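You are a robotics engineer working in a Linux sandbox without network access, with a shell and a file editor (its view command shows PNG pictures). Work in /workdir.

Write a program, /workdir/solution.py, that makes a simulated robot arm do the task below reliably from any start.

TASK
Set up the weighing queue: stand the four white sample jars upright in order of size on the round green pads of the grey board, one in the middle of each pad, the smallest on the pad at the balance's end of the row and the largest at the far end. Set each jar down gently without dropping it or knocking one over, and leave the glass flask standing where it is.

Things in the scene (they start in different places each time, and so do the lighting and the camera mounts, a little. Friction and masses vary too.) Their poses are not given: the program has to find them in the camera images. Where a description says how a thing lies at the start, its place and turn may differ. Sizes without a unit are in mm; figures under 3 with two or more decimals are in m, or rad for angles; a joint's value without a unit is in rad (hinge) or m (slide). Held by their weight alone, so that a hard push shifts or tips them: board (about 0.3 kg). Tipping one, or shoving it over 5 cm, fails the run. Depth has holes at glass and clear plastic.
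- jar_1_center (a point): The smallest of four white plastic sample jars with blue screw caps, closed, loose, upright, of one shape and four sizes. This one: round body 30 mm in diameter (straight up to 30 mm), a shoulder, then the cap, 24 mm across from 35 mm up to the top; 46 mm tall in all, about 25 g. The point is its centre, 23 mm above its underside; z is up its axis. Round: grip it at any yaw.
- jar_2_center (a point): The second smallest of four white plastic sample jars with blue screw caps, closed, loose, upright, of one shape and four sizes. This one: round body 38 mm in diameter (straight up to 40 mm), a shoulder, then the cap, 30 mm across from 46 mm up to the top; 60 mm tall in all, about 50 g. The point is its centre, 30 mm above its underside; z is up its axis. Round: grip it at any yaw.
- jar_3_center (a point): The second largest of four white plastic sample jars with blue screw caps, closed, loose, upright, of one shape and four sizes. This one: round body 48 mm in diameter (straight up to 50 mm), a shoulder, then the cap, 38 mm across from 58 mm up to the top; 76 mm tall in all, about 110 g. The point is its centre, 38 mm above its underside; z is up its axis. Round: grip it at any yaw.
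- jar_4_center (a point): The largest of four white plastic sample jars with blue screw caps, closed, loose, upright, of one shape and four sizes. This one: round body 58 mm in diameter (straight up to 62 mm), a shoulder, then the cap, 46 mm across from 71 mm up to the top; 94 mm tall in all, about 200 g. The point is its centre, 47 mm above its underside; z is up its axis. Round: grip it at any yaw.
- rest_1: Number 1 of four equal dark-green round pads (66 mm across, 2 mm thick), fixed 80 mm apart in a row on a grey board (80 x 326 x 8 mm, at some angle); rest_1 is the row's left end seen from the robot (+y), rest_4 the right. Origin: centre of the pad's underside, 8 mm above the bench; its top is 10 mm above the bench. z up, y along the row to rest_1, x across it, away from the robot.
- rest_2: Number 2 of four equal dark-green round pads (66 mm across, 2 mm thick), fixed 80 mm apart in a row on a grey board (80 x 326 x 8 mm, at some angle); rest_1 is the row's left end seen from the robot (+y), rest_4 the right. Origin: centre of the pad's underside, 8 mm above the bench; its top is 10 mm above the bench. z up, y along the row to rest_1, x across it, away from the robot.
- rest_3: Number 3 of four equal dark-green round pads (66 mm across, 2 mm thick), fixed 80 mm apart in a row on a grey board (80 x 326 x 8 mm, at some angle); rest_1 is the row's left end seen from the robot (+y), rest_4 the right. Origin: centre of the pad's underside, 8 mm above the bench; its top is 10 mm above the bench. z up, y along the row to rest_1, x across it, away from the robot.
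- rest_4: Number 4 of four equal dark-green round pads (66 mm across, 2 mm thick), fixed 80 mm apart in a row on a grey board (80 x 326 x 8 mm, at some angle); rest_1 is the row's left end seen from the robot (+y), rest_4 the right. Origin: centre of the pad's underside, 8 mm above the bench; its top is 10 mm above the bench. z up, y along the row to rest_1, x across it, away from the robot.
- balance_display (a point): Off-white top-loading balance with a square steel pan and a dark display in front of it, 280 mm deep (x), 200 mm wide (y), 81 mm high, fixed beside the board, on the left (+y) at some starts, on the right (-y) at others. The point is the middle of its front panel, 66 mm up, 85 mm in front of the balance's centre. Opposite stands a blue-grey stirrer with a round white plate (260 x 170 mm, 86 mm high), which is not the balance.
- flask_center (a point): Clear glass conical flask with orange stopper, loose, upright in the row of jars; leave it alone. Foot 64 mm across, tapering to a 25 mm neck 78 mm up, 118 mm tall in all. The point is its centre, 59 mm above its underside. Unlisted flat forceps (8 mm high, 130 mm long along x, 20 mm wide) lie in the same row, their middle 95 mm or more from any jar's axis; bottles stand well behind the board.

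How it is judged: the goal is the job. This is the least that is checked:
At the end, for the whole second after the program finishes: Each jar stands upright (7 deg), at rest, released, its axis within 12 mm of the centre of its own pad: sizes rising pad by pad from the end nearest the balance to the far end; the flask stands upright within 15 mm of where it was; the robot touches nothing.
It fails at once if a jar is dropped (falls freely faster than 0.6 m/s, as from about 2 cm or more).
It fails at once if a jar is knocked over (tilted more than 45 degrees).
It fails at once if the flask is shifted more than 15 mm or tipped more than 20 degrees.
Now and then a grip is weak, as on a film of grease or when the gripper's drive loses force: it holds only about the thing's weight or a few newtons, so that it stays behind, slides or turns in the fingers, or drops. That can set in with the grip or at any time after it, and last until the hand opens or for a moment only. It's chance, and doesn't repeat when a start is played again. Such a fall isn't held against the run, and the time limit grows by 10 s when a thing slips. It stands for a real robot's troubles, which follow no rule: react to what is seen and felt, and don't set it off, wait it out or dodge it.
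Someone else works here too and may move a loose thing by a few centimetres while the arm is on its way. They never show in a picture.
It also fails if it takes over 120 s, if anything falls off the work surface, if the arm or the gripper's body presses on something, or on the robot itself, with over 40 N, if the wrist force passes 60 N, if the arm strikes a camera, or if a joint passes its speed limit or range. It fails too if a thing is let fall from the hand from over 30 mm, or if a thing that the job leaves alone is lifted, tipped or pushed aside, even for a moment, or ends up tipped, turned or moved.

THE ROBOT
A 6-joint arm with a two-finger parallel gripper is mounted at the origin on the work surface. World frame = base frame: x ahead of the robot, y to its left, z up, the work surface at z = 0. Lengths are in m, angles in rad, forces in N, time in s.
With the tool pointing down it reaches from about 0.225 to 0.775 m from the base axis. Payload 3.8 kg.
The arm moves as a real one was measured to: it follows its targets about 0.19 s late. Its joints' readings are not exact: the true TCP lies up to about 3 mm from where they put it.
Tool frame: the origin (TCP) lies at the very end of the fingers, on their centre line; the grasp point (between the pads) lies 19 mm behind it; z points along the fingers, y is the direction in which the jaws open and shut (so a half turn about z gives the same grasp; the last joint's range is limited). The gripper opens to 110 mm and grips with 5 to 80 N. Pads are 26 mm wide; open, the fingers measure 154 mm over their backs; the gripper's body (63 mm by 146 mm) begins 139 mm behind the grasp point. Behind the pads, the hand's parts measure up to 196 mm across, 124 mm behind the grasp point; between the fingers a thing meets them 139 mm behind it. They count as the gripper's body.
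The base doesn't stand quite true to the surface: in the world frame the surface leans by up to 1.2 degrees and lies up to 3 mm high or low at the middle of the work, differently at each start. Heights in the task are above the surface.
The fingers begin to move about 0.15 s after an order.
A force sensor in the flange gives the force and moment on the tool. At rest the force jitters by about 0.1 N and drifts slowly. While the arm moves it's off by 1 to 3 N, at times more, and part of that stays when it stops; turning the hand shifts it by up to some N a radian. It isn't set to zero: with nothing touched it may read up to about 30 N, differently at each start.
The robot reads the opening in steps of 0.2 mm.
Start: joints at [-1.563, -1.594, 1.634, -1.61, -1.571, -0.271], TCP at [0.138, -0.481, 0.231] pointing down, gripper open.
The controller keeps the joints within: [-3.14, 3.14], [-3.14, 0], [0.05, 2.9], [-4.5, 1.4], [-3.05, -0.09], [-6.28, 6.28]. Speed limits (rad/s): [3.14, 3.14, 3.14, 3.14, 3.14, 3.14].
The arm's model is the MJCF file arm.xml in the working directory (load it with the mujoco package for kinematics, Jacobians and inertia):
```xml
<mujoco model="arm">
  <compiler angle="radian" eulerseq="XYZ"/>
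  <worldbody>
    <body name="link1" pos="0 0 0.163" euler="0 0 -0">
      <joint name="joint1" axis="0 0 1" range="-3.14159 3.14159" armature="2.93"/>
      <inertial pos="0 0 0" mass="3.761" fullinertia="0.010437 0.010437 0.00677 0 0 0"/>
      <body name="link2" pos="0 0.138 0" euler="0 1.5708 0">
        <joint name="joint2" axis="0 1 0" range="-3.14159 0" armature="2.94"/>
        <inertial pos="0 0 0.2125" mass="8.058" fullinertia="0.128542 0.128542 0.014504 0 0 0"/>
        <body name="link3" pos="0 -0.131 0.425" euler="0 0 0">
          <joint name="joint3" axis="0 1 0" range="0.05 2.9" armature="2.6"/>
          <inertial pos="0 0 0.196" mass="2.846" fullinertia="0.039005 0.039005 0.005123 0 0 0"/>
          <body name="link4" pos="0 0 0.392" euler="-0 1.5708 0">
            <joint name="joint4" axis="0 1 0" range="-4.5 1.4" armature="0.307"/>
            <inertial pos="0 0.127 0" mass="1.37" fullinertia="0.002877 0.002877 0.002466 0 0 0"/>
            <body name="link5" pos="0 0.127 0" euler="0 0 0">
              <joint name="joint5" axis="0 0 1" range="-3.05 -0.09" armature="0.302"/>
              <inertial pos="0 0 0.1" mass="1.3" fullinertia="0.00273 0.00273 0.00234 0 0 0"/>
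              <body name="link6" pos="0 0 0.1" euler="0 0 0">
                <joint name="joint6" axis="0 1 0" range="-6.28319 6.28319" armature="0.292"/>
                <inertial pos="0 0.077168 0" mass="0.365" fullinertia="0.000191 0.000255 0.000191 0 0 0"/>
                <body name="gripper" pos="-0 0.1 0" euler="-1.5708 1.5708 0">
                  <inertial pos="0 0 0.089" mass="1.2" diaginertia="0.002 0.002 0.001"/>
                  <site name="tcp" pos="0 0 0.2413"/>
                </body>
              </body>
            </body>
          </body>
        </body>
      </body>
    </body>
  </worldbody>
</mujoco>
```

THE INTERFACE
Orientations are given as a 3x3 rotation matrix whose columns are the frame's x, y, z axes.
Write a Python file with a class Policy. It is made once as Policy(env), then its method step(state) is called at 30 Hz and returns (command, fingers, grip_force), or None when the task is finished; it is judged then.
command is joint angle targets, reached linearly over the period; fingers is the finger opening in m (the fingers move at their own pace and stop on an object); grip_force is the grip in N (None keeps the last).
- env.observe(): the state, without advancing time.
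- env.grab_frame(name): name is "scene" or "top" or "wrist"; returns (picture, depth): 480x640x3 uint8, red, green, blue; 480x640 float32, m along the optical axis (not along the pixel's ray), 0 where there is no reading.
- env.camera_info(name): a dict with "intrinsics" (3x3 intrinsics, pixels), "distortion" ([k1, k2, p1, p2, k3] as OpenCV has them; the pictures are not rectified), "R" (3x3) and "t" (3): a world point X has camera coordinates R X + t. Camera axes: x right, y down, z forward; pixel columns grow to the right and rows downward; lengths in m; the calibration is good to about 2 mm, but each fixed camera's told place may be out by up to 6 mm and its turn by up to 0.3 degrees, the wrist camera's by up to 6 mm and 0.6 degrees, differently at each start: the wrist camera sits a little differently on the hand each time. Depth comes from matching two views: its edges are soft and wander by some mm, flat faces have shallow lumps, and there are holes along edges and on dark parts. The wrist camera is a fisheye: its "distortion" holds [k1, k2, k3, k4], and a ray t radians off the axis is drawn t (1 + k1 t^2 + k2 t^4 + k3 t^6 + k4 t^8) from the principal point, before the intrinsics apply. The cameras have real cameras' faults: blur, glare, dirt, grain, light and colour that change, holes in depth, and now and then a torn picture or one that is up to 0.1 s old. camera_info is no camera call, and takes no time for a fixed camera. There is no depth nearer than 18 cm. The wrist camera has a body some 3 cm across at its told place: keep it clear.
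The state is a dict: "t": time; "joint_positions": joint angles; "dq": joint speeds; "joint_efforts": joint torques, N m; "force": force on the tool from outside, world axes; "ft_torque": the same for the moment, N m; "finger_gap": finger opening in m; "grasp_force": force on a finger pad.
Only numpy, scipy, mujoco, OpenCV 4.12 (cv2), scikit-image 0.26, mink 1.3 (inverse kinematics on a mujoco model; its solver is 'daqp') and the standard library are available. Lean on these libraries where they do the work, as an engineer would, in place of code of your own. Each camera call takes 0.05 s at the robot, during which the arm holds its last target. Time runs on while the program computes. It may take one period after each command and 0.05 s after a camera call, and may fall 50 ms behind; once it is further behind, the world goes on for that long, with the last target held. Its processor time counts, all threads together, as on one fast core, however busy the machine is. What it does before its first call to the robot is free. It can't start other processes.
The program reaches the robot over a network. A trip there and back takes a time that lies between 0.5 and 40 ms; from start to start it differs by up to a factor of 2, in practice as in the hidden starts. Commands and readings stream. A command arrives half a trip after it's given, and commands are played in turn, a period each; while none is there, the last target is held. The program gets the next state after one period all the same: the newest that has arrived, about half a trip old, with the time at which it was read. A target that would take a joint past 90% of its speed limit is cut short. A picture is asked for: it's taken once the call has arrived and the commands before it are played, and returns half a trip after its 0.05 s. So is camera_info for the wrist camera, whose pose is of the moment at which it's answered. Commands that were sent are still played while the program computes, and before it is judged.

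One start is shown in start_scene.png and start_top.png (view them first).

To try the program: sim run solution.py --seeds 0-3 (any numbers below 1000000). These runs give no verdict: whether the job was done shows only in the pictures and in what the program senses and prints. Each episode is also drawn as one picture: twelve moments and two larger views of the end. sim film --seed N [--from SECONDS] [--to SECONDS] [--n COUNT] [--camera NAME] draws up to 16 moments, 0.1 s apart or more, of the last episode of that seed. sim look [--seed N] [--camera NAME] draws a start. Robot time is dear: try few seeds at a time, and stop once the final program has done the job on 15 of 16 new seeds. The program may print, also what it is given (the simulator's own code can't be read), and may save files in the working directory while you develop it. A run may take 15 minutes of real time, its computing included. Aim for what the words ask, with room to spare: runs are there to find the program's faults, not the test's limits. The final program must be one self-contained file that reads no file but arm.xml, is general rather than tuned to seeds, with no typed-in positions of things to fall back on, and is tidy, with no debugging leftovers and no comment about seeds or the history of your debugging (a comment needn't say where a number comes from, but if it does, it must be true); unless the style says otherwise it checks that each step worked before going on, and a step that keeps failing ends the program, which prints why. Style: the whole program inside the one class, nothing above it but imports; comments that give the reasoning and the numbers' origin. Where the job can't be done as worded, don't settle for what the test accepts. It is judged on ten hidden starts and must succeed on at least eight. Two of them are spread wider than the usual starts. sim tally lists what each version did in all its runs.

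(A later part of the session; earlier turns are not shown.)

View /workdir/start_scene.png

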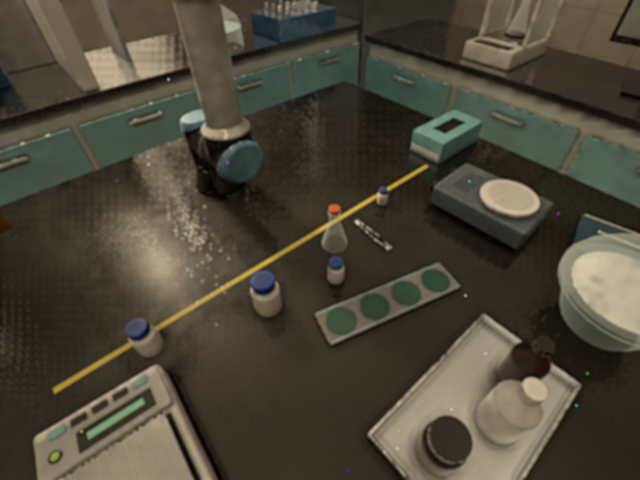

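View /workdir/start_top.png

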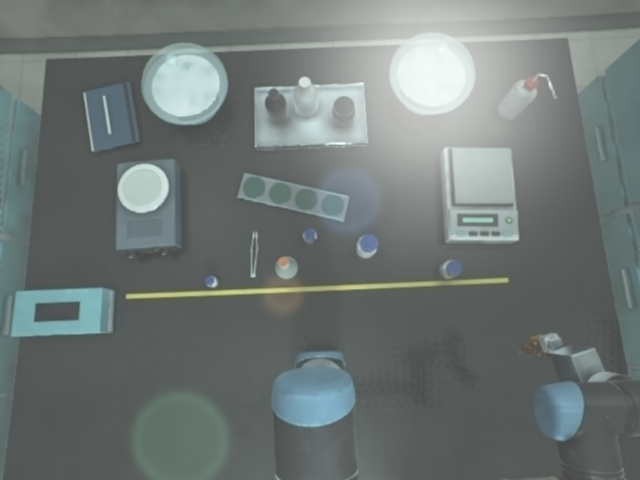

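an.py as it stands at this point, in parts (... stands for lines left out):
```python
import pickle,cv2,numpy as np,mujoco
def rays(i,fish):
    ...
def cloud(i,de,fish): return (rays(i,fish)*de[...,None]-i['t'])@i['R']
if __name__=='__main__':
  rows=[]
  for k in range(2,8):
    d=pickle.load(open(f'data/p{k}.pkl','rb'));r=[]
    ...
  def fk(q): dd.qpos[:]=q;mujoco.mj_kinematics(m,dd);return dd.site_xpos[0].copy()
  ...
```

```bash
cd /workdir; cat > solution.py <<'E'
from types import SimpleNamespace

import cv2
import mink
import mujoco
import numpy as np
from scipy import ndimage
from scipy.optimize import least_squares
from scipy.spatial.transform import Rotation
from skimage.graph import MCP_Geometric


class Policy:
    """Stands the four jars on the board's pads, smallest next to the balance.

    Things are found in depth, which glare does not spoil: each jar and the flask
    ends in a disc of known height and width. The fixed cameras give the overview;
    the wrist camera, calibrated by a half turn over the board, gives the accuracy.

    All geometry is in the bench frame: the world frame tilted and raised so that the
    bench is z = 0. A hand pose is (x, y, z, yaw) of the fingertips, pointing down;
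    yaw is the direction in which the jaws open. Motions are generators that yield
    once per control period.
    """

    # Sizes from the task. Things 0..3 are the jars, smallest first; 4 is the flask.
    FLASK = 4
    HEIGHT = (0.046, 0.060, 0.076, 0.094, 0.118)
    CAP_RADIUS = (0.012, 0.015, 0.019, 0.023, 0.013)
    CAP_START = (0.035, 0.046, 0.058, 0.071)
    RADIUS = (0.015, 0.019, 0.024, 0.029)
    # (radius, top) of stacked discs that enclose the flask's cone and neck.
    FLASK_DISCS = ((0.032, 0.026), (0.026, 0.052), (0.020, 0.078), (0.014, 0.118))
    BOARD_HALF = np.array([0.040, 0.163])
    PAD_OFFSETS = np.array([0.12, 0.04, -0.04, -0.12])
    PAD_RADIUS = 0.033
    PAD_TOP = 0.010

    # Fingertip height above a jar's underside: the pads meet the straight wall around
    # the centre of mass, and the tips stay above the board and the forceps (8 mm).
    GRIP_HEIGHT = (0.014, 0.016, 0.021, 0.028)
    GRIP_FORCE = 20.0      # ten times the heaviest jar's weight
    TRAVEL_Z = 0.150       # 3 cm above the flask, the tallest thing in the work area
    LOW_CARRY = 0.018      # a jar's underside clears the pads, yet has little way to fall
    HIGH_CARRY = 0.135     # clears the flask, where there is no way round
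    PLACED = 0.005         # a jar further off its pad's centre is redone (task: 12 mm)
    TRIES = 5              # per jar
    PERIOD = 1 / 30

    # The mapped part of the bench: what the hand can reach, with a margin.
    MAP_ORIGIN = np.array([0.22, -0.66])
    MAP_SHAPE = (140, 264)
    CELL = 0.005
    MIDDLE = np.array([0.5, 0.0, 0.0])    # middle of the arm's reach

    def __init__(self, env):
        self.env = env
        model = mujoco.MjModel.from_xml_path("arm.xml")
        self.arm = mink.Configuration(model)
        self.tcp_task = mink.FrameTask("tcp", "site", position_cost=1.0, orientation_cost=1.0)
        self.cameras = {name: self.make_camera(name) for name in ("top", "scene", "wrist")}
        self.bench_R, self.bench_t = np.eye(3), np.zeros(3)
        self.things = {}     # thing -> (x, y, height of its underside)
        self.board = None    # (x, y, angle)
        self.program = self.run()

    def step(self, state):
        self.state = state
        try:
            next(self.program)
        except StopIteration:
            return None
        except RuntimeError as error:
            self.say(f"giving up: {error}")
            return None
        return self.joints, self.opening, self.GRIP_FORCE

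    def say(self, text):
        print(f"{self.state['t']:5.1f} s  {text}")

    # ------------------------------------------------------------------ the job

    def run(self):
        self.joints = np.array(self.state["joint_positions"])
        self.opening = 0.11
        yield from self.get_bearings()
        tries = [0] * 4
        while True:
            todo = [jar for jar in range(4) if self.pad_error(jar) > self.PLACED]
            if not todo:
                yield from self.overlook()
                if all(self.pad_error(jar) <= self.PLACED for jar in range(4)):
                    break
                continue
            jar = self.next_jar(todo)
            tries[jar] += 1
            if tries[jar] > self.TRIES:
                raise RuntimeError(f"jar {jar + 1} is not on its pad after {self.TRIES} tries")
            yield from self.transfer(jar)
        errors = ", ".join(f"{1000 * self.pad_error(jar):.1f}" for jar in range(4))
        self.say(f"done: the jars stand {errors} mm from their pads' centres")

    def pad_of(self, jar):
        return self.pad_centres(self.board)[jar if self.balance_left else 3 - jar]

    def pad_error(self, jar):
        return np.linalg.norm(self.things[jar][:2] - self.pad_of(jar))

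    def next_jar(self, todo):
        """The jar with room at both ends of its trip; among equals, the shortest trip."""
        def merit(jar):
            room = min(self.pick_pose(jar)[2], self.place_pose(jar, self.pose[3])[1])
            return min(room, 0.015) - 0.005 * self.pad_error(jar)
        return max(todo, key=merit)

    def transfer(self, jar):
        """One try at moving a jar to its pad. Ends with the hand empty and raised."""
        if (yield from self.reach(jar)):
            if (yield from self.grip(jar)):
                yield from self.carry(jar)
            yield from self.release(jar)
        yield from self.rise()
        if jar not in (yield from self.survey()):
            yield from self.overlook()
        self.say(f"jar {jar + 1} is {1000 * self.pad_error(jar):.1f} mm from its pad's centre")

    def reach(self, jar):
        """Bring the open fingers round the jar, looking again at each stage of the way."""
        for _ in range(4):
            pose, opening, room = self.pick_pose(jar)
            yield from self.rise()
            self.opening = opening
            yield from self.move([*pose[:2], self.TRAVEL_Z, pose[3]])
            above_cap = self.things[jar][2] + self.HEIGHT[jar] + 0.015
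            for z in (self.TRAVEL_Z, above_cap):
                yield from self.move([*pose[:2], z, pose[3]], speed=0.25)
                seen = yield from self.survey()
                if jar not in seen or np.linalg.norm(self.things[jar][:2] - pose[:2]) > 0.006:
                    break
                pose[:2] = self.things[jar][:2]
                if self.clearance(pose[None], opening, jar)[0] < min(room - 0.004, 0.010):
                    break
            else:
                if room < 0:
                    raise RuntimeError(f"no room for the fingers round jar {jar + 1}")
                if (yield from self.move(pose, speed=0.10, guard=10.0)):
                    self.say(f"touched something on the way down to jar {jar + 1}")
                    return False
                yield from self.settle()
                cap = self.cap_ray(jar)
                if cap is None or np.linalg.norm(self.cap_offset(jar, cap)) < 0.007:
                    return True
            self.say(f"jar {jar + 1} or a neighbour is not where it was: aiming again")
        return False

    def grip(self, jar):
        """Close gently; a good grip stops the fingers at the jar's diameter."""
        width = 2 * self.RADIUS[jar]
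        yield from self.slide_fingers(width - 0.006)
        self.opening = 0.0
        yield from self.wait(0.35)
        self.held_gap = self.state["finger_gap"]
        self.held_cap = self.cap_ray(jar)
        if abs(self.held_gap - width) > 0.005:
            self.say(f"bad grip on jar {jar + 1}: fingers {1000 * self.held_gap:.0f} mm apart")
            return False
        return True

    def carry(self, jar):
        """Take the gripped jar to its pad; if it slips, put it down for a fresh grip."""
        grip_z = self.GRIP_HEIGHT[jar]
        for _ in range(4):
            path = self.plan_carry(jar)
            trouble = yield from self.follow(path[:1], speed=0.10, held=jar)
            if not trouble:
                yield from self.settle(0.002)
                trouble = self.check_load(jar) or (yield from self.follow(path, 0.18, held=jar))
            if not trouble:
                yield from self.survey(held=jar)
                trouble = self.check_load(jar)
            if trouble in ("slip", "force"):
                self.say(f"jar {jar + 1}: {trouble} on the way")
                yield from self.put_down_nearby(jar, path)
                return
            if trouble:
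                yield from self.survey(held=jar)
            elif np.linalg.norm(self.pose[:2] - self.pad_of(jar)) < 0.004:
                yield from self.move([*self.pad_of(jar), grip_z + self.PAD_TOP + 0.004, self.pose[3]], speed=0.08, guard=8.0)
                yield from self.touch_down(grip_z + self.PAD_TOP)
                return
            self.say("something was moved: planning the way again")
        yield from self.put_down_nearby(jar, path)

    def put_down_nearby(self, jar, path):
        """Lower a badly held jar onto the nearest level spot of its path."""
        yield from self.settle(0.002)
        if self.state["finger_gap"] < self.CAP_RADIUS[jar]:
            return    # it has fallen out
        grip_z = self.GRIP_HEIGHT[jar]
        cap = self.cap_ray(jar)
        sag = 0.0 if cap is None or self.held_cap is None else self.sag(jar, cap)
        if self.pose[2] - grip_z - sag > self.support(self.pose[:2]) + 0.004:
            landing = path.copy()
            landing[:, 2] = grip_z
            good = self.level(path[:, :2], self.RADIUS[jar])
            good &= self.clearance(landing, self.release_opening(jar), jar) > 0.004
            good[[0, -1]] = True
            here = np.linalg.norm(path[:, :2] - self.pose[:2], axis=1).argmin()
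            there = min(np.flatnonzero(good), key=lambda i: abs(i - here))
            if there != here:
                way = path[np.linspace(here, there, abs(there - here) + 1).round().astype(int)]
                yield from self.follow(way + [0, 0, max(sag, 0.0), 0], speed=0.10, guard=8.0)
        floor = self.support(self.pose[:2])
        # However far it has slid, the jar cannot touch while the tips are above its height.
        if self.pose[2] > floor + self.HEIGHT[jar]:
            yield from self.move([*self.pose[:2], floor + self.HEIGHT[jar], self.pose[3]], speed=0.15)
        yield from self.touch_down(floor + grip_z, speed=0.012)

    def touch_down(self, expected_z, speed=0.007):
        """Creep down until the support pushes back. The arm's 0.19 s lag adds under
        3 mm of travel at these speeds, which is taken back at once."""
        yield from self.settle()
        rest = self.state["force"][2]
        while self.pose[2] > expected_z - 0.005:
            if self.state["force"][2] - rest > 2.5:
                self.command([*self.pose[:2], self.measured_pose()[2], self.pose[3]])
                break
            self.command(self.pose - [0, 0, speed * self.PERIOD, 0])
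            yield
        yield from self.wait(0.15)

    def release_opening(self, jar):
        return 2 * self.RADIUS[jar] + 0.018

    def release(self, jar):
        self.opening = self.state["finger_gap"]
        yield from self.slide_fingers(self.release_opening(jar))
        for _ in range(45):
            if self.state["finger_gap"] > self.opening - 0.003:
                return
            yield
        raise RuntimeError("the fingers do not open")

    def check_load(self, jar):
        """'slip' if the fingers have closed further or the cap has moved in the wrist picture."""
        if self.state["finger_gap"] < self.held_gap - 0.002:
            return "slip"
        if self.held_cap is None:
            return None
        for _ in range(2):    # one torn picture is not a slip
            cap = self.cap_ray(jar)
            # 0.01 rad is under 2 pixels: about 4 mm of sliding, or 2 mm sideways.
            if cap is not None and np.linalg.norm(cap - self.held_cap) < 0.010:
                return None
        return "slip"

    # ------------------------------------------------------------------ planning

    def obstacles(self, without):
        """Rows of (x, y, radius, top): upright discs that enclose everything in the way."""
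        rows = []
        for thing, (x, y, base) in self.things.items():
            if thing == self.FLASK:
                rows += [(x, y, radius, base + top) for radius, top in self.FLASK_DISCS]
            elif thing != without:
                rows.append((x, y, self.RADIUS[thing], base + self.CAP_START[thing]))
                rows.append((x, y, self.CAP_RADIUS[thing], base + self.HEIGHT[thing]))
        return np.vstack([rows, self.fixtures])

    def clearance(self, poses, opening, jar, discs=None):
        """Sideways room (at most 6 cm) round the fingers and the jar between them."""
        discs = self.obstacles(jar) if discs is None else discs
        low, high = poses[:, :2].min(0) - 0.16, poses[:, :2].max(0) + 0.16
        discs = discs[np.all((discs[:, :2] > low) & (discs[:, :2] < high), axis=1)]
        x, y, z, yaw = poses.T.astype(np.float32)[..., None]
        ox, oy, radius, top = discs.T.astype(np.float32)
        dx, dy = ox - x, oy - y
        # The hand widens upward, so each disc is nearest at its top (5 mm added for error).
        # Task: a finger is 22 mm thick and 26 mm wide at its 38 mm pad, 43 mm thick at 143 mm.
        up = top + 0.005 - z
        half_length = opening / 2 + 0.022 + 0.2 * np.clip(up - 0.038, 0, 0.105)
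        half_width = 0.013 + 0.4 * np.clip(up - 0.110, 0, 0.048)
        along = np.abs(dx * np.cos(yaw) + dy * np.sin(yaw)) - half_length
        across = np.abs(dy * np.cos(yaw) - dx * np.sin(yaw)) - half_width
        hand = np.where(up > 0, np.hypot(np.maximum(along, 0), np.maximum(across, 0)), 1)
        load = np.where(up > -self.GRIP_HEIGHT[jar], np.hypot(dx, dy) - self.RADIUS[jar], 1)
        return (np.minimum(hand, load) - radius).min(axis=1, initial=0.06)

    def yaw_options(self, xy, z):
        """Poses every 7.5 degrees; within +-180 degrees the last joint stays in range."""
        yaws = np.linspace(-np.pi, np.pi, 49)
        return np.column_stack([np.tile([*xy, z], (len(yaws), 1)), yaws])

    def pick_pose(self, jar):
        """(pose, opening, room) for gripping: roomy first, then wide open and little turning."""
        x, y, base = self.things[jar]
        poses = self.yaw_options((x, y), base + self.GRIP_HEIGHT[jar])
        turning = 0.002 * np.abs(poses[:, 3] - self.pose[3])
        turning += 0.004 * np.abs(np.sin(poses[:, 3] - self.board[2]))
        options = []
        for play in (0.036, 0.024, 0.014):
            opening = 2 * self.RADIUS[jar] + play
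            room = self.clearance(poses, opening, jar)
            # The tips pass only a few mm over the board and forceps: rather keep off them.
            over_low = self.clearance(poses - [0, 0, 0.003, 0], opening, jar, self.low_discs())
            merit = np.minimum(room, 0.025) + 0.6 * play - turning - 0.005 * (over_low < 0.002)
            best = merit.argmax()
            options.append((merit[best], poses[best], opening, room[best]))
        return max(options, key=lambda option: option[0])[1:]

    def place_pose(self, jar, from_yaw):
        """(pose, room) on the jar's pad, by preference with the jaws across the row."""
        poses = self.yaw_options(self.pad_of(jar), self.PAD_TOP + self.GRIP_HEIGHT[jar])
        room = self.clearance(poses, self.release_opening(jar), jar)
        merit = np.minimum(room, 0.025) - 0.002 * np.abs(poses[:, 3] - from_yaw)
        merit -= 0.004 * np.abs(np.sin(poses[:, 3] - self.board[2]))
        return poses[merit.argmax()], room[merit.argmax()]

    def plan_carry(self, jar):
        """Poses from here to above the pad. The way leads round things rather than over
        them, so that a jar that slips lands on its foot."""
        goal, room = self.place_pose(jar, self.pose[3])
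        if room < 0:
            raise RuntimeError(f"no room on the pad of jar {jar + 1}")
        start = self.pose.copy()
        start[2] = goal[2] = self.GRIP_HEIGHT[jar] + self.LOW_CARRY
        width = 2 * self.RADIUS[jar]

        # Shortest path on a grid of x, y and yaw, where tight places cost more.
        ends = np.array([start, goal])[:, [0, 1, 3]]
        pitch = np.array([0.0125, 0.0125, np.pi / 12])
        margin = np.array([0.15, 0.12, np.pi / 6])
        axes = [np.arange(a, b + step, step)
                for a, b, step in zip(ends.min(0) - margin, ends.max(0) + margin, pitch)]
        grid = np.stack(np.meshgrid(*axes, indexing="ij"), axis=-1)
        nodes = np.insert(grid, 2, start[2], axis=-1)
        discs = self.obstacles(jar)
        free = np.array([self.clearance(column.reshape(-1, 4), width, jar, discs).reshape(column.shape[:2])
                         for column in nodes.swapaxes(0, 1)]).swapaxes(0, 1)
        cost = 1 + (0.035 / np.maximum(free, 0.002)) ** 2
        flat_xy = grid[:, :, 0, :2]
        cost += 2.0 * ~self.level(flat_xy.reshape(-1, 2), self.RADIUS[jar]).reshape(*flat_xy.shape[:2], 1)
        reach = np.hypot(grid[..., 0], grid[..., 1])
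        cost[(reach < 0.28) | (reach > 0.76)] += 1000    # inside the arm's 0.225..0.775 m
        first, last = (tuple(index) for index in np.round((ends - grid[0, 0, 0]) / pitch).astype(int))
        search = MCP_Geometric(cost, sampling=(1, 1, 1.5))
        search.find_costs([first], [last])
        path = np.array([start, *(nodes[i] for i in search.traceback(last)[1:-1]), goal])
        padded = np.pad(path, ((6, 6), (0, 0)), mode="reflect", reflect_type="odd")
        path = ndimage.gaussian_filter1d(padded, 1.5, axis=0, radius=6)[6:-6]

        free = self.clearance(path, width, jar, discs)
        if free.min() < min(0.010, free[0] - 0.002, free[-1] - 0.002):
            self.say(f"no low way for jar {jar + 1}: lifting it over")
            start[2] = goal[2] = self.GRIP_HEIGHT[jar] + self.HIGH_CARRY
            path = np.linspace(start, goal, 40)
        return path

    def pad_centres(self, board):
        return board[:2] + np.outer(self.PAD_OFFSETS, [-np.sin(board[2]), np.cos(board[2])])

    def board_distance(self, xy):
        """How far outside the board's outline points are; negative inside."""
        c, s = np.cos(self.board[2]), np.sin(self.board[2])
        local = (xy - self.board[:2]) @ np.array([[c, -s], [s, c]])
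        return (np.abs(local) - self.BOARD_HALF).max(axis=-1)

    def support(self, xy):
        return self.PAD_TOP if self.board_distance(xy) < 0 else 0.0

    def low_discs(self):
        """Discs as in obstacles() for the board and for flat things lying on the bench."""
        along = np.linspace(-1, 1, 9) * (self.BOARD_HALF[1] - 0.03)
        centres = self.board[:2] + np.outer(along, [-np.sin(self.board[2]), np.cos(self.board[2])])
        return np.vstack([np.column_stack([centres, np.tile([0.042, self.PAD_TOP], (9, 1))]), self.litter])

    def level(self, xy, radius):
        """Whether a jar's foot would stand wholly on the bare bench or wholly on the board."""
        litter = np.linalg.norm(xy[:, None] - self.litter[:, :2], axis=2).min(axis=1, initial=1.0)
        return (np.abs(self.board_distance(xy)) > radius + 0.003) & (litter > radius + 0.008)

    # ------------------------------------------------------------------ motion

    def tool_frame(self, joints):
        """The tool's rotation and position in the bench frame."""
        self.arm.update(joints)
        frame = self.arm.get_transform_frame_to_world("tcp", "site")
        return (self.bench_R.T @ frame.rotation().as_matrix(),
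                self.bench_R.T @ (frame.translation() - self.bench_t))

    def measured_pose(self):
        R, position = self.tool_frame(self.state["joint_positions"])
        return np.append(position, np.arctan2(R[1, 1], R[0, 1]))

    def command(self, pose):
        self.pose = np.array(pose, dtype=float)
        c, s = np.cos(pose[3]), np.sin(pose[3])
        R = self.bench_R @ np.array([[-s, c, 0], [c, s, 0], [0, 0, -1]])
        position = self.bench_R @ self.pose[:3] + self.bench_t
        self.tcp_task.set_target(mink.SE3.from_rotation_and_translation(mink.SO3.from_matrix(R), position))
        self.arm.update(self.joints)
        for _ in range(3):
            velocity = mink.solve_ik(self.arm, [self.tcp_task], 1.0, "daqp", damping=1e-6)
            self.arm.integrate_inplace(velocity, 1.0)
        self.joints = self.arm.q

    def move(self, pose, speed=0.45, guard=None):
        return (yield from self.follow([pose], speed, guard))

    def follow(self, waypoints, speed, guard=None, held=None):
        """Run along the waypoints. Stops early and names the reason if the force changes by
        more than guard, if the held jar slips, or if something is moved meanwhile."""
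        path = np.vstack([self.pose, waypoints])
        # Yaw is scaled to turn at 1.7 rad/s at most, which leaves the last joint room
        # under its 3.14 rad/s limit to cancel the base's turning as well.
        lengths = np.linalg.norm(np.diff(path, axis=0) * [1, 1, 1, speed / 1.7], axis=1)
        marks = np.append(0, np.cumsum(lengths))
        if marks[-1] < 1e-4:
            return None
        # Constant speed, smoothed into ramps of 0.3 s at both ends.
        cruise = np.ones(int(np.ceil(marks[-1] / speed / self.PERIOD)))
        progress = np.cumsum(np.convolve(cruise, np.hanning(12)[1:-1]))
        guard = 12.0 if held is not None else guard
        rest = self.state["force"]
        for tick, distance in enumerate(progress * marks[-1] / progress[-1], 1):
            self.command([np.interp(distance, marks, column) for column in path.T])
            yield
            trouble = None
            if guard and np.linalg.norm(self.state["force"] - rest) > guard:
                trouble = "force"
            elif held is not None:
                if tick % 8 == 0 or self.state["finger_gap"] < self.held_gap - 0.002:
                    trouble = self.check_load(held)
                if tick % 24 == 0 and not trouble and self.update_things(self.look("scene"), held)[1]:
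                    trouble = "moved"
            if trouble:
                # The arm trails its target: send it back to where it is now.
                here = self.measured_pose()[:3]
                self.command(np.append(here, self.pose[3]))
                return trouble
        return None

    def rise(self):
        if self.pose[2] < self.TRAVEL_Z - 0.001:
            yield from self.move([*self.pose[:2], self.TRAVEL_Z, self.pose[3]], speed=0.25)
            yield from self.settle(0.010)

    def wait(self, seconds):
        for _ in range(round(seconds / self.PERIOD)):
            yield

    def settle(self, tolerance=0.0004):
        """Wait for the lagging arm to arrive (rad count as tenths of a metre)."""
        for _ in range(30):
            yield
            error = self.measured_pose() - self.pose
            if np.linalg.norm([*error[:3], 0.1 * np.sin(error[3])]) < tolerance:
                return

    def slide_fingers(self, opening):
        """Move the fingers at 6 cm/s, so that they neither strike nor flick a jar."""
        steps = int(abs(opening - self.opening) / (0.06 * self.PERIOD)) + 2
        for self.opening in np.linspace(self.opening, opening, steps)[1:]:
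            yield

    # ------------------------------------------------------------------ cameras

    def make_camera(self, name):
        """A camera's model; R and t place it in the world (the wrist camera: on the tool)."""
        info = self.env.camera_info(name)
        K, D = np.array(info["intrinsics"]), np.array(info["distortion"])
        pixels = np.stack(np.meshgrid(np.arange(640.0), np.arange(480.0)), axis=-1).reshape(-1, 1, 2)
        lens = cv2.fisheye if name == "wrist" else cv2
        rays = np.dstack([lens.undistortPoints(pixels, K, D).reshape(480, 640, 2), np.ones((480, 640))])
        R = np.array(info["R"]).T
        t = -R @ info["t"]
        if name == "wrist":
            self.arm.update(self.env.observe()["joint_positions"])
            mount = self.arm.get_transform_frame_to_world("tcp", "site").inverse()
            R, t = mount.rotation().as_matrix() @ R, mount.apply(t)
        return SimpleNamespace(K=K, D=D, lens=lens, rays=rays.astype(np.float32), R=R, t=t)

    def look(self, name, frames=1):
        """A picture with each pixel's point; the median of three frames drops a torn one."""
        pictures, depths = zip(*(self.env.grab_frame(name) for _ in range(frames)))
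        if frames > 1:
            pictures, depths = [np.median(pictures, axis=0)], [np.median(depths, axis=0)]
        camera = self.cameras[name]
        R, t = camera.R, camera.t
        if name == "wrist":
            tool_R, tool_t = self.tool_frame(self.env.observe()["joint_positions"])
            R, t = tool_R @ R, tool_R @ t + tool_t
        depth = np.where(depths[0] > 0, depths[0], np.float32("nan"))
        points = cv2.transform(camera.rays * depth[..., None], np.column_stack([R, t]))
        grey = cv2.cvtColor(pictures[0].astype(np.float32), cv2.COLOR_RGB2GRAY)
        return SimpleNamespace(name=name, grey=grey, points=points, R=R, t=t)

    def project(self, name, points):
        """Pixels of points given in a camera's own frame."""
        camera = self.cameras[name]
        pixels, _ = camera.lens.projectPoints(points.reshape(1, -1, 3), np.zeros(3), np.zeros(3), camera.K, camera.D)
        return pixels.reshape(*points.shape[:-1], 2).astype(np.float32)

    def fit_bench(self, view):
        """The bench's normal, and its height at MIDDLE, as a view has them."""
        points = view.points[::3, ::3].reshape(-1, 3) - self.MIDDLE
        points = points[np.all(np.abs(points) < [0.25, 0.40, 0.03], axis=1)]
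        if len(points) < 500:
            raise RuntimeError(f"the {view.name} camera does not see the bench")
        design = np.column_stack([points[:, :2], np.ones(len(points))])
        plane = np.zeros(3)
        for band in (0.03, 0.010, 0.005, 0.004, 0.004):
            near = np.abs(design @ plane - points[:, 2]) < band
            plane = np.linalg.lstsq(design[near], points[near, 2], rcond=None)[0]
        normal = np.array([-plane[0], -plane[1], 1.0])
        return normal / np.linalg.norm(normal), plane[2]

    @staticmethod
    def turn_onto(source, target):
        return Rotation.align_vectors([target], [source])[0].as_matrix()

    def shift_view(self, view, R, t):
        view.points = cv2.transform(view.points, np.column_stack([R, t]))
        view.R, view.t = R @ view.R, R @ view.t + t

    def level_view(self, view):
        """Turn and shift a view so that its bench is z = 0; returns fit_bench() from before."""
        normal, height = self.fit_bench(view)
        R = self.turn_onto(normal, [0, 0, 1])
        self.shift_view(view, R, self.MIDDLE - R @ (self.MIDDLE + [0, 0, height]))
        return normal, height

    # ------------------------------------------------------------------ calibration

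    def get_bearings(self):
        """Find everything, and bring the three cameras and the bench into one frame."""
        fixed = [self.look("top", 3), self.look("scene", 3)]
        heights = [self.level_view(view)[1] for view in fixed]
        boards = [self.find_board(view) for view in fixed]
        if all(board is None for board in boards):
            raise RuntimeError("the board is not to be seen")
        self.board = next(board for board in boards if board is not None)
        self.pose = self.measured_pose()
        heights.append((yield from self.calibrate_wrist()))

        # Each camera may be 6 mm out in height, while the bench is within 3 mm of zero.
        # The wrist camera counts double, as it shares the arm's own error.
        height = np.clip(np.average(heights, weights=(1, 1, 2)), -0.004, 0.004)
        self.cameras["wrist"].t[2] += heights[2] - height
        self.bench_t = self.MIDDLE + [0, 0, height] - self.bench_R @ self.MIDDLE
        self.pose = np.append(self.tool_frame(self.joints)[1], self.pose[3])
        wrist = self.look("wrist", 3)
        self.update_board(wrist)

        for view, board in zip(fixed, boards):
            if board is not None:
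                self.shift_view(view, np.eye(3), np.append(self.board[:2] - board[:2], 0))
            self.cameras[view.name].R, self.cameras[view.name].t = view.R, view.t
            self.update_things(view)
        self.map_bench(fixed)
        self.balance_left = self.is_balance_left(fixed[0])
        self.say(f"the balance is on the {'left' if self.balance_left else 'right'}")
        self.update_things(wrist)
        if len(self.things) < 5:
            yield from self.overlook()

    def calibrate_wrist(self):
        """Look at the board twice, half a turn apart. The mount's tilt and sideways error
        change sign between the two, so the mean is true and half the difference is the error.
        Sets the bench's tilt and returns its height as this camera has it."""
        camera = self.cameras["wrist"]
        yaws = self.board[2] + np.array([-np.pi, np.pi]) / 2    # the fingers hide no pad
        for _ in range(3):
            views = []
            for yaw in sorted(yaws, key=lambda yaw: abs(yaw - self.pose[3])):
                yield from self.move([*self.board[:2], self.TRAVEL_Z + 0.02, yaw])
                yield from self.settle(0.0002)
                views.append((self.look("wrist", 3), self.tool_frame(self.joints)[0]))
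            normals = [self.fit_bench(view)[0] for view, _ in views]
            normal = np.mean(normals, axis=0)
            centres, heights = [], []
            for (view, tool_R), seen in zip(views, normals):
                R = self.turn_onto(seen, normal)
                self.shift_view(view, R, view.t - R @ view.t)
                heights.append(self.level_view(view)[1])
                centres.append(self.find_board(view, rough_will_do=False))
            if all(centre is not None for centre in centres):
                error = np.append(centres[1][:2] - centres[0][:2], 0) / 2
                # 6 mm is the stated limit; much more means the board was moved in between.
                if np.linalg.norm(error) < 0.009:
                    camera.R = tool_R.T @ R @ tool_R @ camera.R
                    camera.t = camera.t - tool_R.T @ error
                    self.bench_R = self.turn_onto([0, 0, 1], normal)
                    self.board = np.mean(centres, axis=0)
                    return np.mean(heights)
        raise RuntimeError("the wrist camera cannot make out the pads")

    # ------------------------------------------------------------------ perception

    def survey(self, held=None):
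        """Come to rest and update the map; returns the things the wrist camera saw."""
        yield from self.settle()
        self.update_things(self.look("scene"), held)
        view = self.look("wrist")
        self.update_board(view)
        return self.update_things(view, held)[0]

    def overlook(self):
        """Find every jar and the flask afresh, from above the board and if need be the sides."""
        yield from self.rise()
        seen = set()
        for side in (0.0, 0.0, 0.25, -0.25):
            yield from self.move([self.board[0] - 0.10, self.board[1] + side, 0.22, np.pi / 2])
            seen |= yield from self.survey()
            for name in ("top", "scene"):
                seen |= self.update_things(self.look(name))[0]
            if len(seen) == 5:
                return
        names = ["the flask" if thing == self.FLASK else f"jar {thing + 1}" for thing in set(range(5)) - seen]
        raise RuntimeError(f"cannot find {' and '.join(names)} standing upright")

    def update_things(self, view, held=None):
        """Take over what a view shows; returns the things seen and whether one has moved."""
        found = self.find_things(view)
        found.pop(held, None)
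        moved = False
        for thing, place in found.items():
            shift = np.linalg.norm(place[:2] - self.things[thing][:2]) if thing in self.things else np.inf
            # A fixed camera is only trusted over the wrist camera for a change beyond its error.
            moved |= shift > 0.010
            if shift > 0.010 or view.name == "wrist":
                self.things[thing] = place
        return set(found), moved

    def find_things(self, view):
        """Upright jars and the flask: free-standing discs of the right height and width."""
        x, y, z = cv2.split(view.points)
        # The bottles well behind the board are none of our business.
        raised = (z > 0.035) & (z < 0.135) & (x > self.MAP_ORIGIN[0]) & (x < self.board[0] + 0.14) & (np.abs(y) < 0.6)
        points = view.points[raised]
        found, misfits = {}, {}
        # The wrist camera resolves a cap well, so a partly hidden one can be refused.
        leeway = 0.15 if view.name == "wrist" else 0.27
        for thing, (height, radius) in enumerate(zip(self.HEIGHT, self.CAP_RADIUS)):
            for base in (0.0, self.PAD_TOP):
                top = height + base
                band = np.zeros(z.shape, np.uint8)
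                band[raised] = np.abs(points[:, 2] - top) < 0.006
                labels = cv2.connectedComponents(band)[1][raised]
                for label in np.flatnonzero(np.bincount(labels)[1:] >= 20) + 1:
                    disc = points[labels == label]
                    centre = disc[:, :2].mean(axis=0, dtype=float)
                    # A filled disc's standard deviation is half its radius in every direction.
                    spread = np.sqrt(np.abs(np.linalg.eigvalsh(np.cov(disc[:, :2].T))))
                    misfit = max(np.abs(2 * spread / radius - 1).max() / leeway,
                                 abs(np.median(disc[:, 2]) - top) / 0.004)
                    if misfit >= misfits.get(thing, 1.0) or self.support(centre) != base:
                        continue
                    distance = np.linalg.norm(points[:, :2] - centre, axis=1)
                    taller = (distance < radius + 0.008) & (points[:, 2] > top + 0.009)
                    wider = (np.abs(distance - radius - 0.009) < 0.004) & (points[:, 2] > top - 0.009)
                    if np.count_nonzero(taller | wider) < 0.1 * len(disc):
                        found[thing], misfits[thing] = np.append(centre, base), misfit
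        return found

    def cells(self, points):
        """Flat map indices of the points that lie on the map, and which those are."""
        index = (points[:, :2] - self.MAP_ORIGIN) / self.CELL
        inside = np.all((index >= 0) & (index < self.MAP_SHAPE), axis=1)
        return np.ravel_multi_index(index[inside].astype(int).T, self.MAP_SHAPE), inside

    def mean_map(self, points, values):
        """The mean of the points' values in each map cell, NaN where there is none."""
        index, inside = self.cells(points)
        size = np.prod(self.MAP_SHAPE)
        count = np.bincount(index, minlength=size)
        total = np.bincount(index, values[inside], minlength=size)
        return (total / np.where(count > 0, count, np.nan)).reshape(self.MAP_SHAPE)

    def cell_centres(self, mask):
        return self.MAP_ORIGIN + (np.argwhere(mask) + 0.5) * self.CELL

    def update_board(self, view):
        board = self.fit_pads(view, self.board)
        if board is None:
            board = self.find_board(view, rough_will_do=False)
        # It can be pushed a few cm; a jump by a whole pad would be a mismatch.
        if board is not None and np.linalg.norm(board[:2] - self.board[:2]) < 0.06:
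            self.board = board

    def find_board(self, view, rough_will_do=True):
        """Match the board's outline to the low plateau in depth, then refine on the pads."""
        points = view.points[view.points[..., 2] < 0.016]
        evidence = np.clip((self.mean_map(points, points[:, 2]) - 0.0045) / 0.003, -1, 1)
        evidence = np.pad(np.nan_to_num(evidence), 38).astype(np.float32)
        x, y = np.mgrid[-38:39, -38:39] * self.CELL
        best, board = 0.0, None
        for angle in np.radians(np.arange(-44, 45, 2)):
            c, s = np.cos(angle), np.sin(angle)
            outside = np.maximum(np.abs(c * x + s * y) - self.BOARD_HALF[0], np.abs(c * y - s * x) - self.BOARD_HALF[1])
            template = np.where(outside < 0, 1, np.where(outside < 0.02, -1, 0)).astype(np.float32)
            _, score, _, (column, row) = cv2.minMaxLoc(cv2.matchTemplate(evidence, template, cv2.TM_CCORR))
            score /= np.count_nonzero(template)
            if score > best:
                best = score
                board = np.append(self.MAP_ORIGIN + (np.array([row, column]) + 0.5) * self.CELL, angle)
        if best < 0.4:
            return None
        refined = self.fit_pads(view, board)
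        return board if refined is None and rough_will_do else refined

    def fit_pads(self, view, board):
        """Refine the board's pose on the dark-to-light rims of the pads; None if they don't fit."""
        angles = np.linspace(0, 2 * np.pi, 40, endpoint=False)
        directions = np.tile(np.column_stack([np.cos(angles), np.sin(angles)]), (4, 1))
        pads = np.repeat(np.arange(4), len(angles))
        radii = self.PAD_RADIUS + np.linspace(-0.008, 0.008, 33)
        heights = np.ascontiguousarray(view.points[..., 2])
        for _ in range(2):
            spokes = self.pad_centres(board)[pads, None] + directions[:, None] * radii[:, None]
            points = np.insert(spokes, 2, self.PAD_TOP, axis=-1)
            pixels = self.project(view.name, (points - view.t) @ view.R)
            profile = cv2.remap(view.grey, pixels, None, cv2.INTER_LINEAR)
            visible = np.mean(cv2.remap(heights, pixels, None, cv2.INTER_NEAREST, borderValue=1) < 0.018, axis=1) > 0.85
            slope = ndimage.gaussian_filter1d(profile, 2, axis=1, order=1, mode="nearest")
            rims = spokes[np.arange(len(pads)), slope.argmax(axis=1)][visible]
            if len(rims) < 60:    # a pad and a half
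                return None

            def residuals(guess):
                return np.linalg.norm(rims - self.pad_centres(guess)[pads[visible]], axis=1) - guess[3]

            fit = least_squares(residuals, [*board, self.PAD_RADIUS], loss="cauchy", f_scale=0.001, x_scale=0.01)
            board = fit.x[:3]
        good = np.mean(np.abs(fit.fun) < 0.0015) > 0.65 and abs(fit.x[3] - self.PAD_RADIUS) < 0.003
        return board if good else None

    def map_bench(self, views):
        """Record what stays put: tall fixtures such as the instruments, and flat litter."""
        points = np.vstack([view.points[view.points[..., 2] < 0.21] for view in views])
        for x, y, _ in self.things.values():
            points = points[np.hypot(points[:, 0] - x, points[:, 1] - y) > 0.04]
        height = np.nan_to_num(self.mean_map(points, points[:, 2]))
        tall = ndimage.binary_opening(ndimage.binary_closing(height > 0.02), np.ones((3, 3)))
        # Only outlines matter, and every other cell of them.
        outline = tall & ~ndimage.binary_erosion(tall) & (np.indices(self.MAP_SHAPE).sum(axis=0) % 2 == 0)
        tops = ndimage.maximum_filter(height, 9)[outline]
        self.fixtures = np.column_stack([self.cell_centres(outline), np.full(len(tops), 0.005), tops])
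        low = ndimage.uniform_filter(height, 2) > 0.003
        xy = self.cell_centres(low & ~ndimage.binary_dilation(tall, iterations=4))
        xy = xy[(self.board_distance(xy) > 0.010) & (xy[:, 0] < self.board[0] + 0.12)]
        self.litter = np.column_stack([xy, np.tile([0.005, 0.008], (len(xy), 1))])

    def is_balance_left(self, view):
        """Compare the two instruments. By the task the balance has the larger footprint, the
        paler body, and a square top where the stirrer's is round: two of three decide."""
        chosen = (view.points[..., 2] > 0.04) & (view.points[..., 2] < 0.10)
        points = view.points[chosen]
        height = self.mean_map(points, points[:, 2])
        grey = self.mean_map(points, view.grey[chosen])
        labels, count = ndimage.label(ndimage.binary_opening(ndimage.binary_closing(height > 0), np.ones((9, 9))))
        blobs = sorted((labels == label for label in range(1, count + 1)), key=np.sum, reverse=True)[:2]
        blobs.sort(key=lambda blob: -self.cell_centres(blob)[:, 1].mean())
        sides = [np.sign(self.cell_centres(blob)[:, 1].mean() - self.board[1]) for blob in blobs]
        if sides != [1, -1]:
            raise RuntimeError("cannot find an instrument on each side of the board")
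        traits = []
        for blob in blobs:
            top = blob & (height > np.nanpercentile(height[blob], 85) - 0.007)
            top = ndimage.binary_opening(ndimage.binary_closing(top), np.ones((3, 3)))
            corners = np.argwhere(top).astype(np.float32)
            squareness = cv2.contourArea(cv2.convexHull(corners)) / np.prod(cv2.minAreaRect(corners)[1])
            traits.append((blob.sum(), np.nanmedian(grey[blob & ~top]), squareness))
        return np.greater(*traits).sum() >= 2

    def cap_ray(self, jar):
        """Direction from the wrist camera to the blue cap between the fingers, in the tool
        frame, or None. It goes by colour, as the cap may be too near for depth."""
        camera = self.cameras["wrist"]
        expected = np.array([0, 0, -self.cap_above_tips(jar)]) - camera.t
        u, v = self.project("wrist", expected @ camera.R)
        size = camera.K[0, 0] * self.CAP_RADIUS[jar] / np.linalg.norm(expected)    # radius, pixels
        half = int(size) + 22
        left, top = int(u) - half, int(v) - half
        patch = self.env.grab_frame("wrist")[0][top:top + 2 * half, left:left + 2 * half]
        red, green, blue = cv2.split(cv2.GaussianBlur(patch.astype(np.float32), (0, 0), 1.0))
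        blueness = (blue - green) / (blue + green + 20)
        threshold = max(0.04, (np.percentile(blueness, 97) + np.percentile(blueness, 25)) / 2)
        contours, _ = cv2.findContours((blueness > threshold).astype(np.uint8), cv2.RETR_EXTERNAL, cv2.CHAIN_APPROX_NONE)
        if not contours:
            return None
        moments = cv2.moments(cv2.convexHull(max(contours, key=cv2.contourArea)))
        if not 0.5 < moments["m00"] / (np.pi * size ** 2) < 2.0:
            return None
        pixel = np.array([[[left + moments["m10"] / moments["m00"], top + moments["m01"] / moments["m00"]]]])
        ray = camera.R @ np.append(camera.lens.undistortPoints(pixel, camera.K, camera.D), 1)
        return ray / np.linalg.norm(ray)

    def cap_above_tips(self, jar):
        return (self.HEIGHT[jar] + self.CAP_START[jar]) / 2 - self.GRIP_HEIGHT[jar]

    def cap_offset(self, jar, ray):
        """Where the cap is across the tool's axis, given that the jar is at gripping height."""
        origin = self.cameras["wrist"].t
        return (origin + ray * (-self.cap_above_tips(jar) - origin[2]) / ray[2])[:2]

    def sag(self, jar, ray):
        """How far the jar has slid down since it was gripped, given that it has not turned."""
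        origin = self.cameras["wrist"].t
        across = self.cap_offset(jar, self.held_cap)[0] - origin[0]
        return origin[2] + ray[2] * across / ray[0] + self.cap_above_tips(jar)
E
cat > off.py <<'E'
import pickle,numpy as np,time,cv2,sys
from solution import Policy
np.set_printoptions(precision=4,suppress=True,linewidth=200)
class Env:
    def __init__(s,d): s.d=d;s.k=0;s.w=2
    def camera_info(s,n): return s.d['w'][s.w][1] if n=='wrist' else s.d[n+'_i']
    def observe(s): return s.d['w'][s.w][2]
    def grab_frame(s,n):
        s.k+=1;f=s.d['w'][s.w][0] if n=='wrist' else s.d[n];return f[s.k%len(f)]
ims=[]
for k in range(2,8):
    e=Env(pickle.load(open(f'data/p{k}.pkl','rb')));p=Policy(e);p.state=e.observe()
    vs=[p.look(n,3) for n in('top','scene','wrist')]
    for v in vs:
        p.level_view(v);t=time.time();p.board=p.find_board(v);t1=time.time();f=p.find_things(v);t2=time.time()
        print(k,v.name,p.board,p.fit_pads(v,p.board) is not None,sorted(f),round(t1-t,3),round(t2-t1,3),round(time.time()-t2,3))
        if v.name=='top':p.things=f;b=p.board
        else: p.shift_view(v,np.eye(3),np.append(b[:2]-p.board[:2],0))
    p.board=b;p.map_bench(vs[:2]);p.balance_left=p.is_balance_left(vs[0]);print(p.balance_left,len(p.fixtures),len(p.litter))
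    im=np.zeros((700,1320,3),'u1');px=lambda q:(int((.66-q[1])*1000),int((.92-q[0])*1000))
    for o in p.obstacles(-1):cv2.circle(im,px(o),int(o[2]*1000),(255,255,255))
    for o in p.low_discs():cv2.circle(im,px(o),int(o[2]*1000),(0,255,0))
    p.pose=np.array([.5,0,.15,1.57]);todo=[0,1,2,3]
    while todo:
        j=p.next_jar(todo);todo.remove(j);p.pose,op,room=p.pick_pose(j);t=time.time();path=p.plan_carry(j)
        print('  jar',j,p.pose,round(op,3),round(room,3),'min',p.clearance(path,2*p.RADIUS[j],j).min().round(3),round(time.time()-t,2))
        for q in path:
            d=(p.RADIUS[j]+.022)*np.array([np.cos(q[3]),np.sin(q[3])]);cv2.line(im,px(q[:2]-d),px(q[:2]+d),[(255,100,0),(0,100,255),(255,0,255),(0,255,255)][j])
        p.things[j]=np.append(p.pad_of(j),.01);p.pose=path[-1]
    ims.append(cv2.resize(im,None,fx=.7,fy=.7,interpolation=cv2.INTER_AREA))
cv2.imwrite('v.png',np.vstack([np.hstack(ims[i:i+2]) for i in(0,2,4)]))
E
OMP_NUM_THREADS=1 python off.py
```

View /workdir/v.png

```text
2 top [ 0.6302 -0.0272 -0.2458] True [0, 1, 2, 3, 4] 0.061 0.013 0.006
2 scene [ 0.6243 -0.0264 -0.245 ] True [0, 1, 2, 3, 4] 0.055 0.022 0.006
2 wrist [ 0.6209 -0.0265 -0.2296] True [0, 1, 2, 3, 4] 0.05 0.01 0.006
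False 306 180
  jar 0 [ 0.4784 -0.1517  0.014   2.8798] 0.066 0.06 min 0.06 0.01
  jar 1 [ 0.4731 -0.2599  0.016   2.8798] 0.074 0.032 min 0.046 0.02
  jar 2 [ 0.5882 -0.245   0.021   2.8798] 0.084 0.06 min 0.037 0.02
  jar 3 [0.521  0.3385 0.028  2.8798] 0.094 0.015 min 0.015 0.02
3 top [ 0.6525 -0.0283  0.1632] True [0, 1, 2, 3, 4] 0.06 0.014 0.008
3 scene [ 0.6433 -0.0286  0.1658] True [0, 1, 2, 3, 4] 0.056 0.017 0.007
3 wrist [ 0.6484 -0.0285  0.185 ] True [0, 2] 0.05 0.009 0.005
True 285 283
  jar 0 [0.558  0.0167 0.014  1.5708] 0.066 0.06 min 0.06 0.02
  jar 1 [ 0.4358 -0.0561  0.016   0.1309] 0.074 0.06 min 0.046 0.02
  jar 2 [ 0.4541 -0.1871  0.021   0.1309] 0.084 0.06 min 0.037 0.02
  jar 3 [ 0.3925 -0.3307  0.028   0.1309] 0.094 0.04 min 0.027 0.02
4 top [ 0.6133 -0.0005 -0.2826] True [0, 1, 2, 3, 4] 0.063 0.016 0.007
4 scene [ 0.6171 -0.0045 -0.2801] True [0, 1, 2, 3, 4] 0.059 0.016 0.006
4 wrist [ 0.6155 -0.0002 -0.2645] True [1, 2, 4] 0.052 0.011 0.005
True 306 201
  jar 1 [0.5062 0.0395 0.016  2.8798] 0.074 0.06 min 0.06 0.01
  jar 0 [0.4329 0.172  0.014  2.8798] 0.066 0.06 min 0.046 0.01
  jar 2 [0.5031 0.2762 0.021  2.8798] 0.084 0.029 min 0.037 0.02
  jar 3 [0.3784 0.296  0.028  2.8798] 0.094 0.06 min 0.027 0.03
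5 top [ 0.6436  0.0424 -0.1325] True [0, 1, 2, 3, 4] 0.061 0.014 0.006
5 scene [ 0.6436  0.0413 -0.127 ] True [0, 1, 2, 3, 4] 0.061 0.017 0.007
5 wrist [ 0.6478  0.045  -0.1142] True [0, 1] 0.052 0.01 0.005
True 290 224
  jar 1 [0.5398 0.095  0.016  3.0107] 0.074 0.06 min 0.06 0.01
  jar 3 [0.4168 0.2247 0.028  3.0107] 0.094 0.06 min 0.051 0.02
  jar 2 [ 0.3603 -0.3193  0.021   3.0107] 0.084 0.044 min 0.027 0.03
  jar 0 [ 0.3862 -0.24    0.014   3.0107] 0.066 0.06 min 0.046 0.04
6 top [ 0.6322 -0.023  -0.0728] True [0, 1, 2, 3, 4] 0.061 0.019 0.006
6 scene [ 0.6354 -0.0203 -0.072 ] True [0, 1, 2, 3, 4] 0.06 0.017 0.006
6 wrist [ 0.634  -0.0183 -0.0545] True [0, 4] 0.052 0.009 0.005
False 281 181
  jar 0 [ 0.5324 -0.2614  0.014   3.0107] 0.066 0.06 min 0.06 0.01
  jar 1 [ 0.4185 -0.0889  0.016   3.0107] 0.074 0.04 min 0.04 0.01
  jar 3 [ 0.4465 -0.006   0.028   3.0107] 0.094 0.06 min 0.049 0.01
  jar 2 [0.3848 0.2669 0.021  2.4871] 0.084 0.026 min 0.027 0.03
7 top [0.6283 0.0718 0.27  ] True [0, 1, 2, 3, 4] 0.064 0.014 0.006
7 scene [0.6348 0.0611 0.2671] True [0, 1, 2, 3, 4] 0.063 0.016 0.008
7 wrist [0.6293 0.0714 0.2916] True [0, 2, 3] 0.052 0.011 0.005
True 278 190
  jar 0 [0.4718 0.1233 0.014  3.0107] 0.066 0.027 min 0.029 0.01
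  jar 3 [0.488  0.0102 0.028  0.2618] 0.094 0.032 min 0.044 0.01
  jar 2 [0.4945 0.1872 0.021  0.3927] 0.084 0.025 min 0.027 0.02
  jar 1 [ 0.4013 -0.3486  0.016   0.2618] 0.074 0.058 min 0.037 0.03
```

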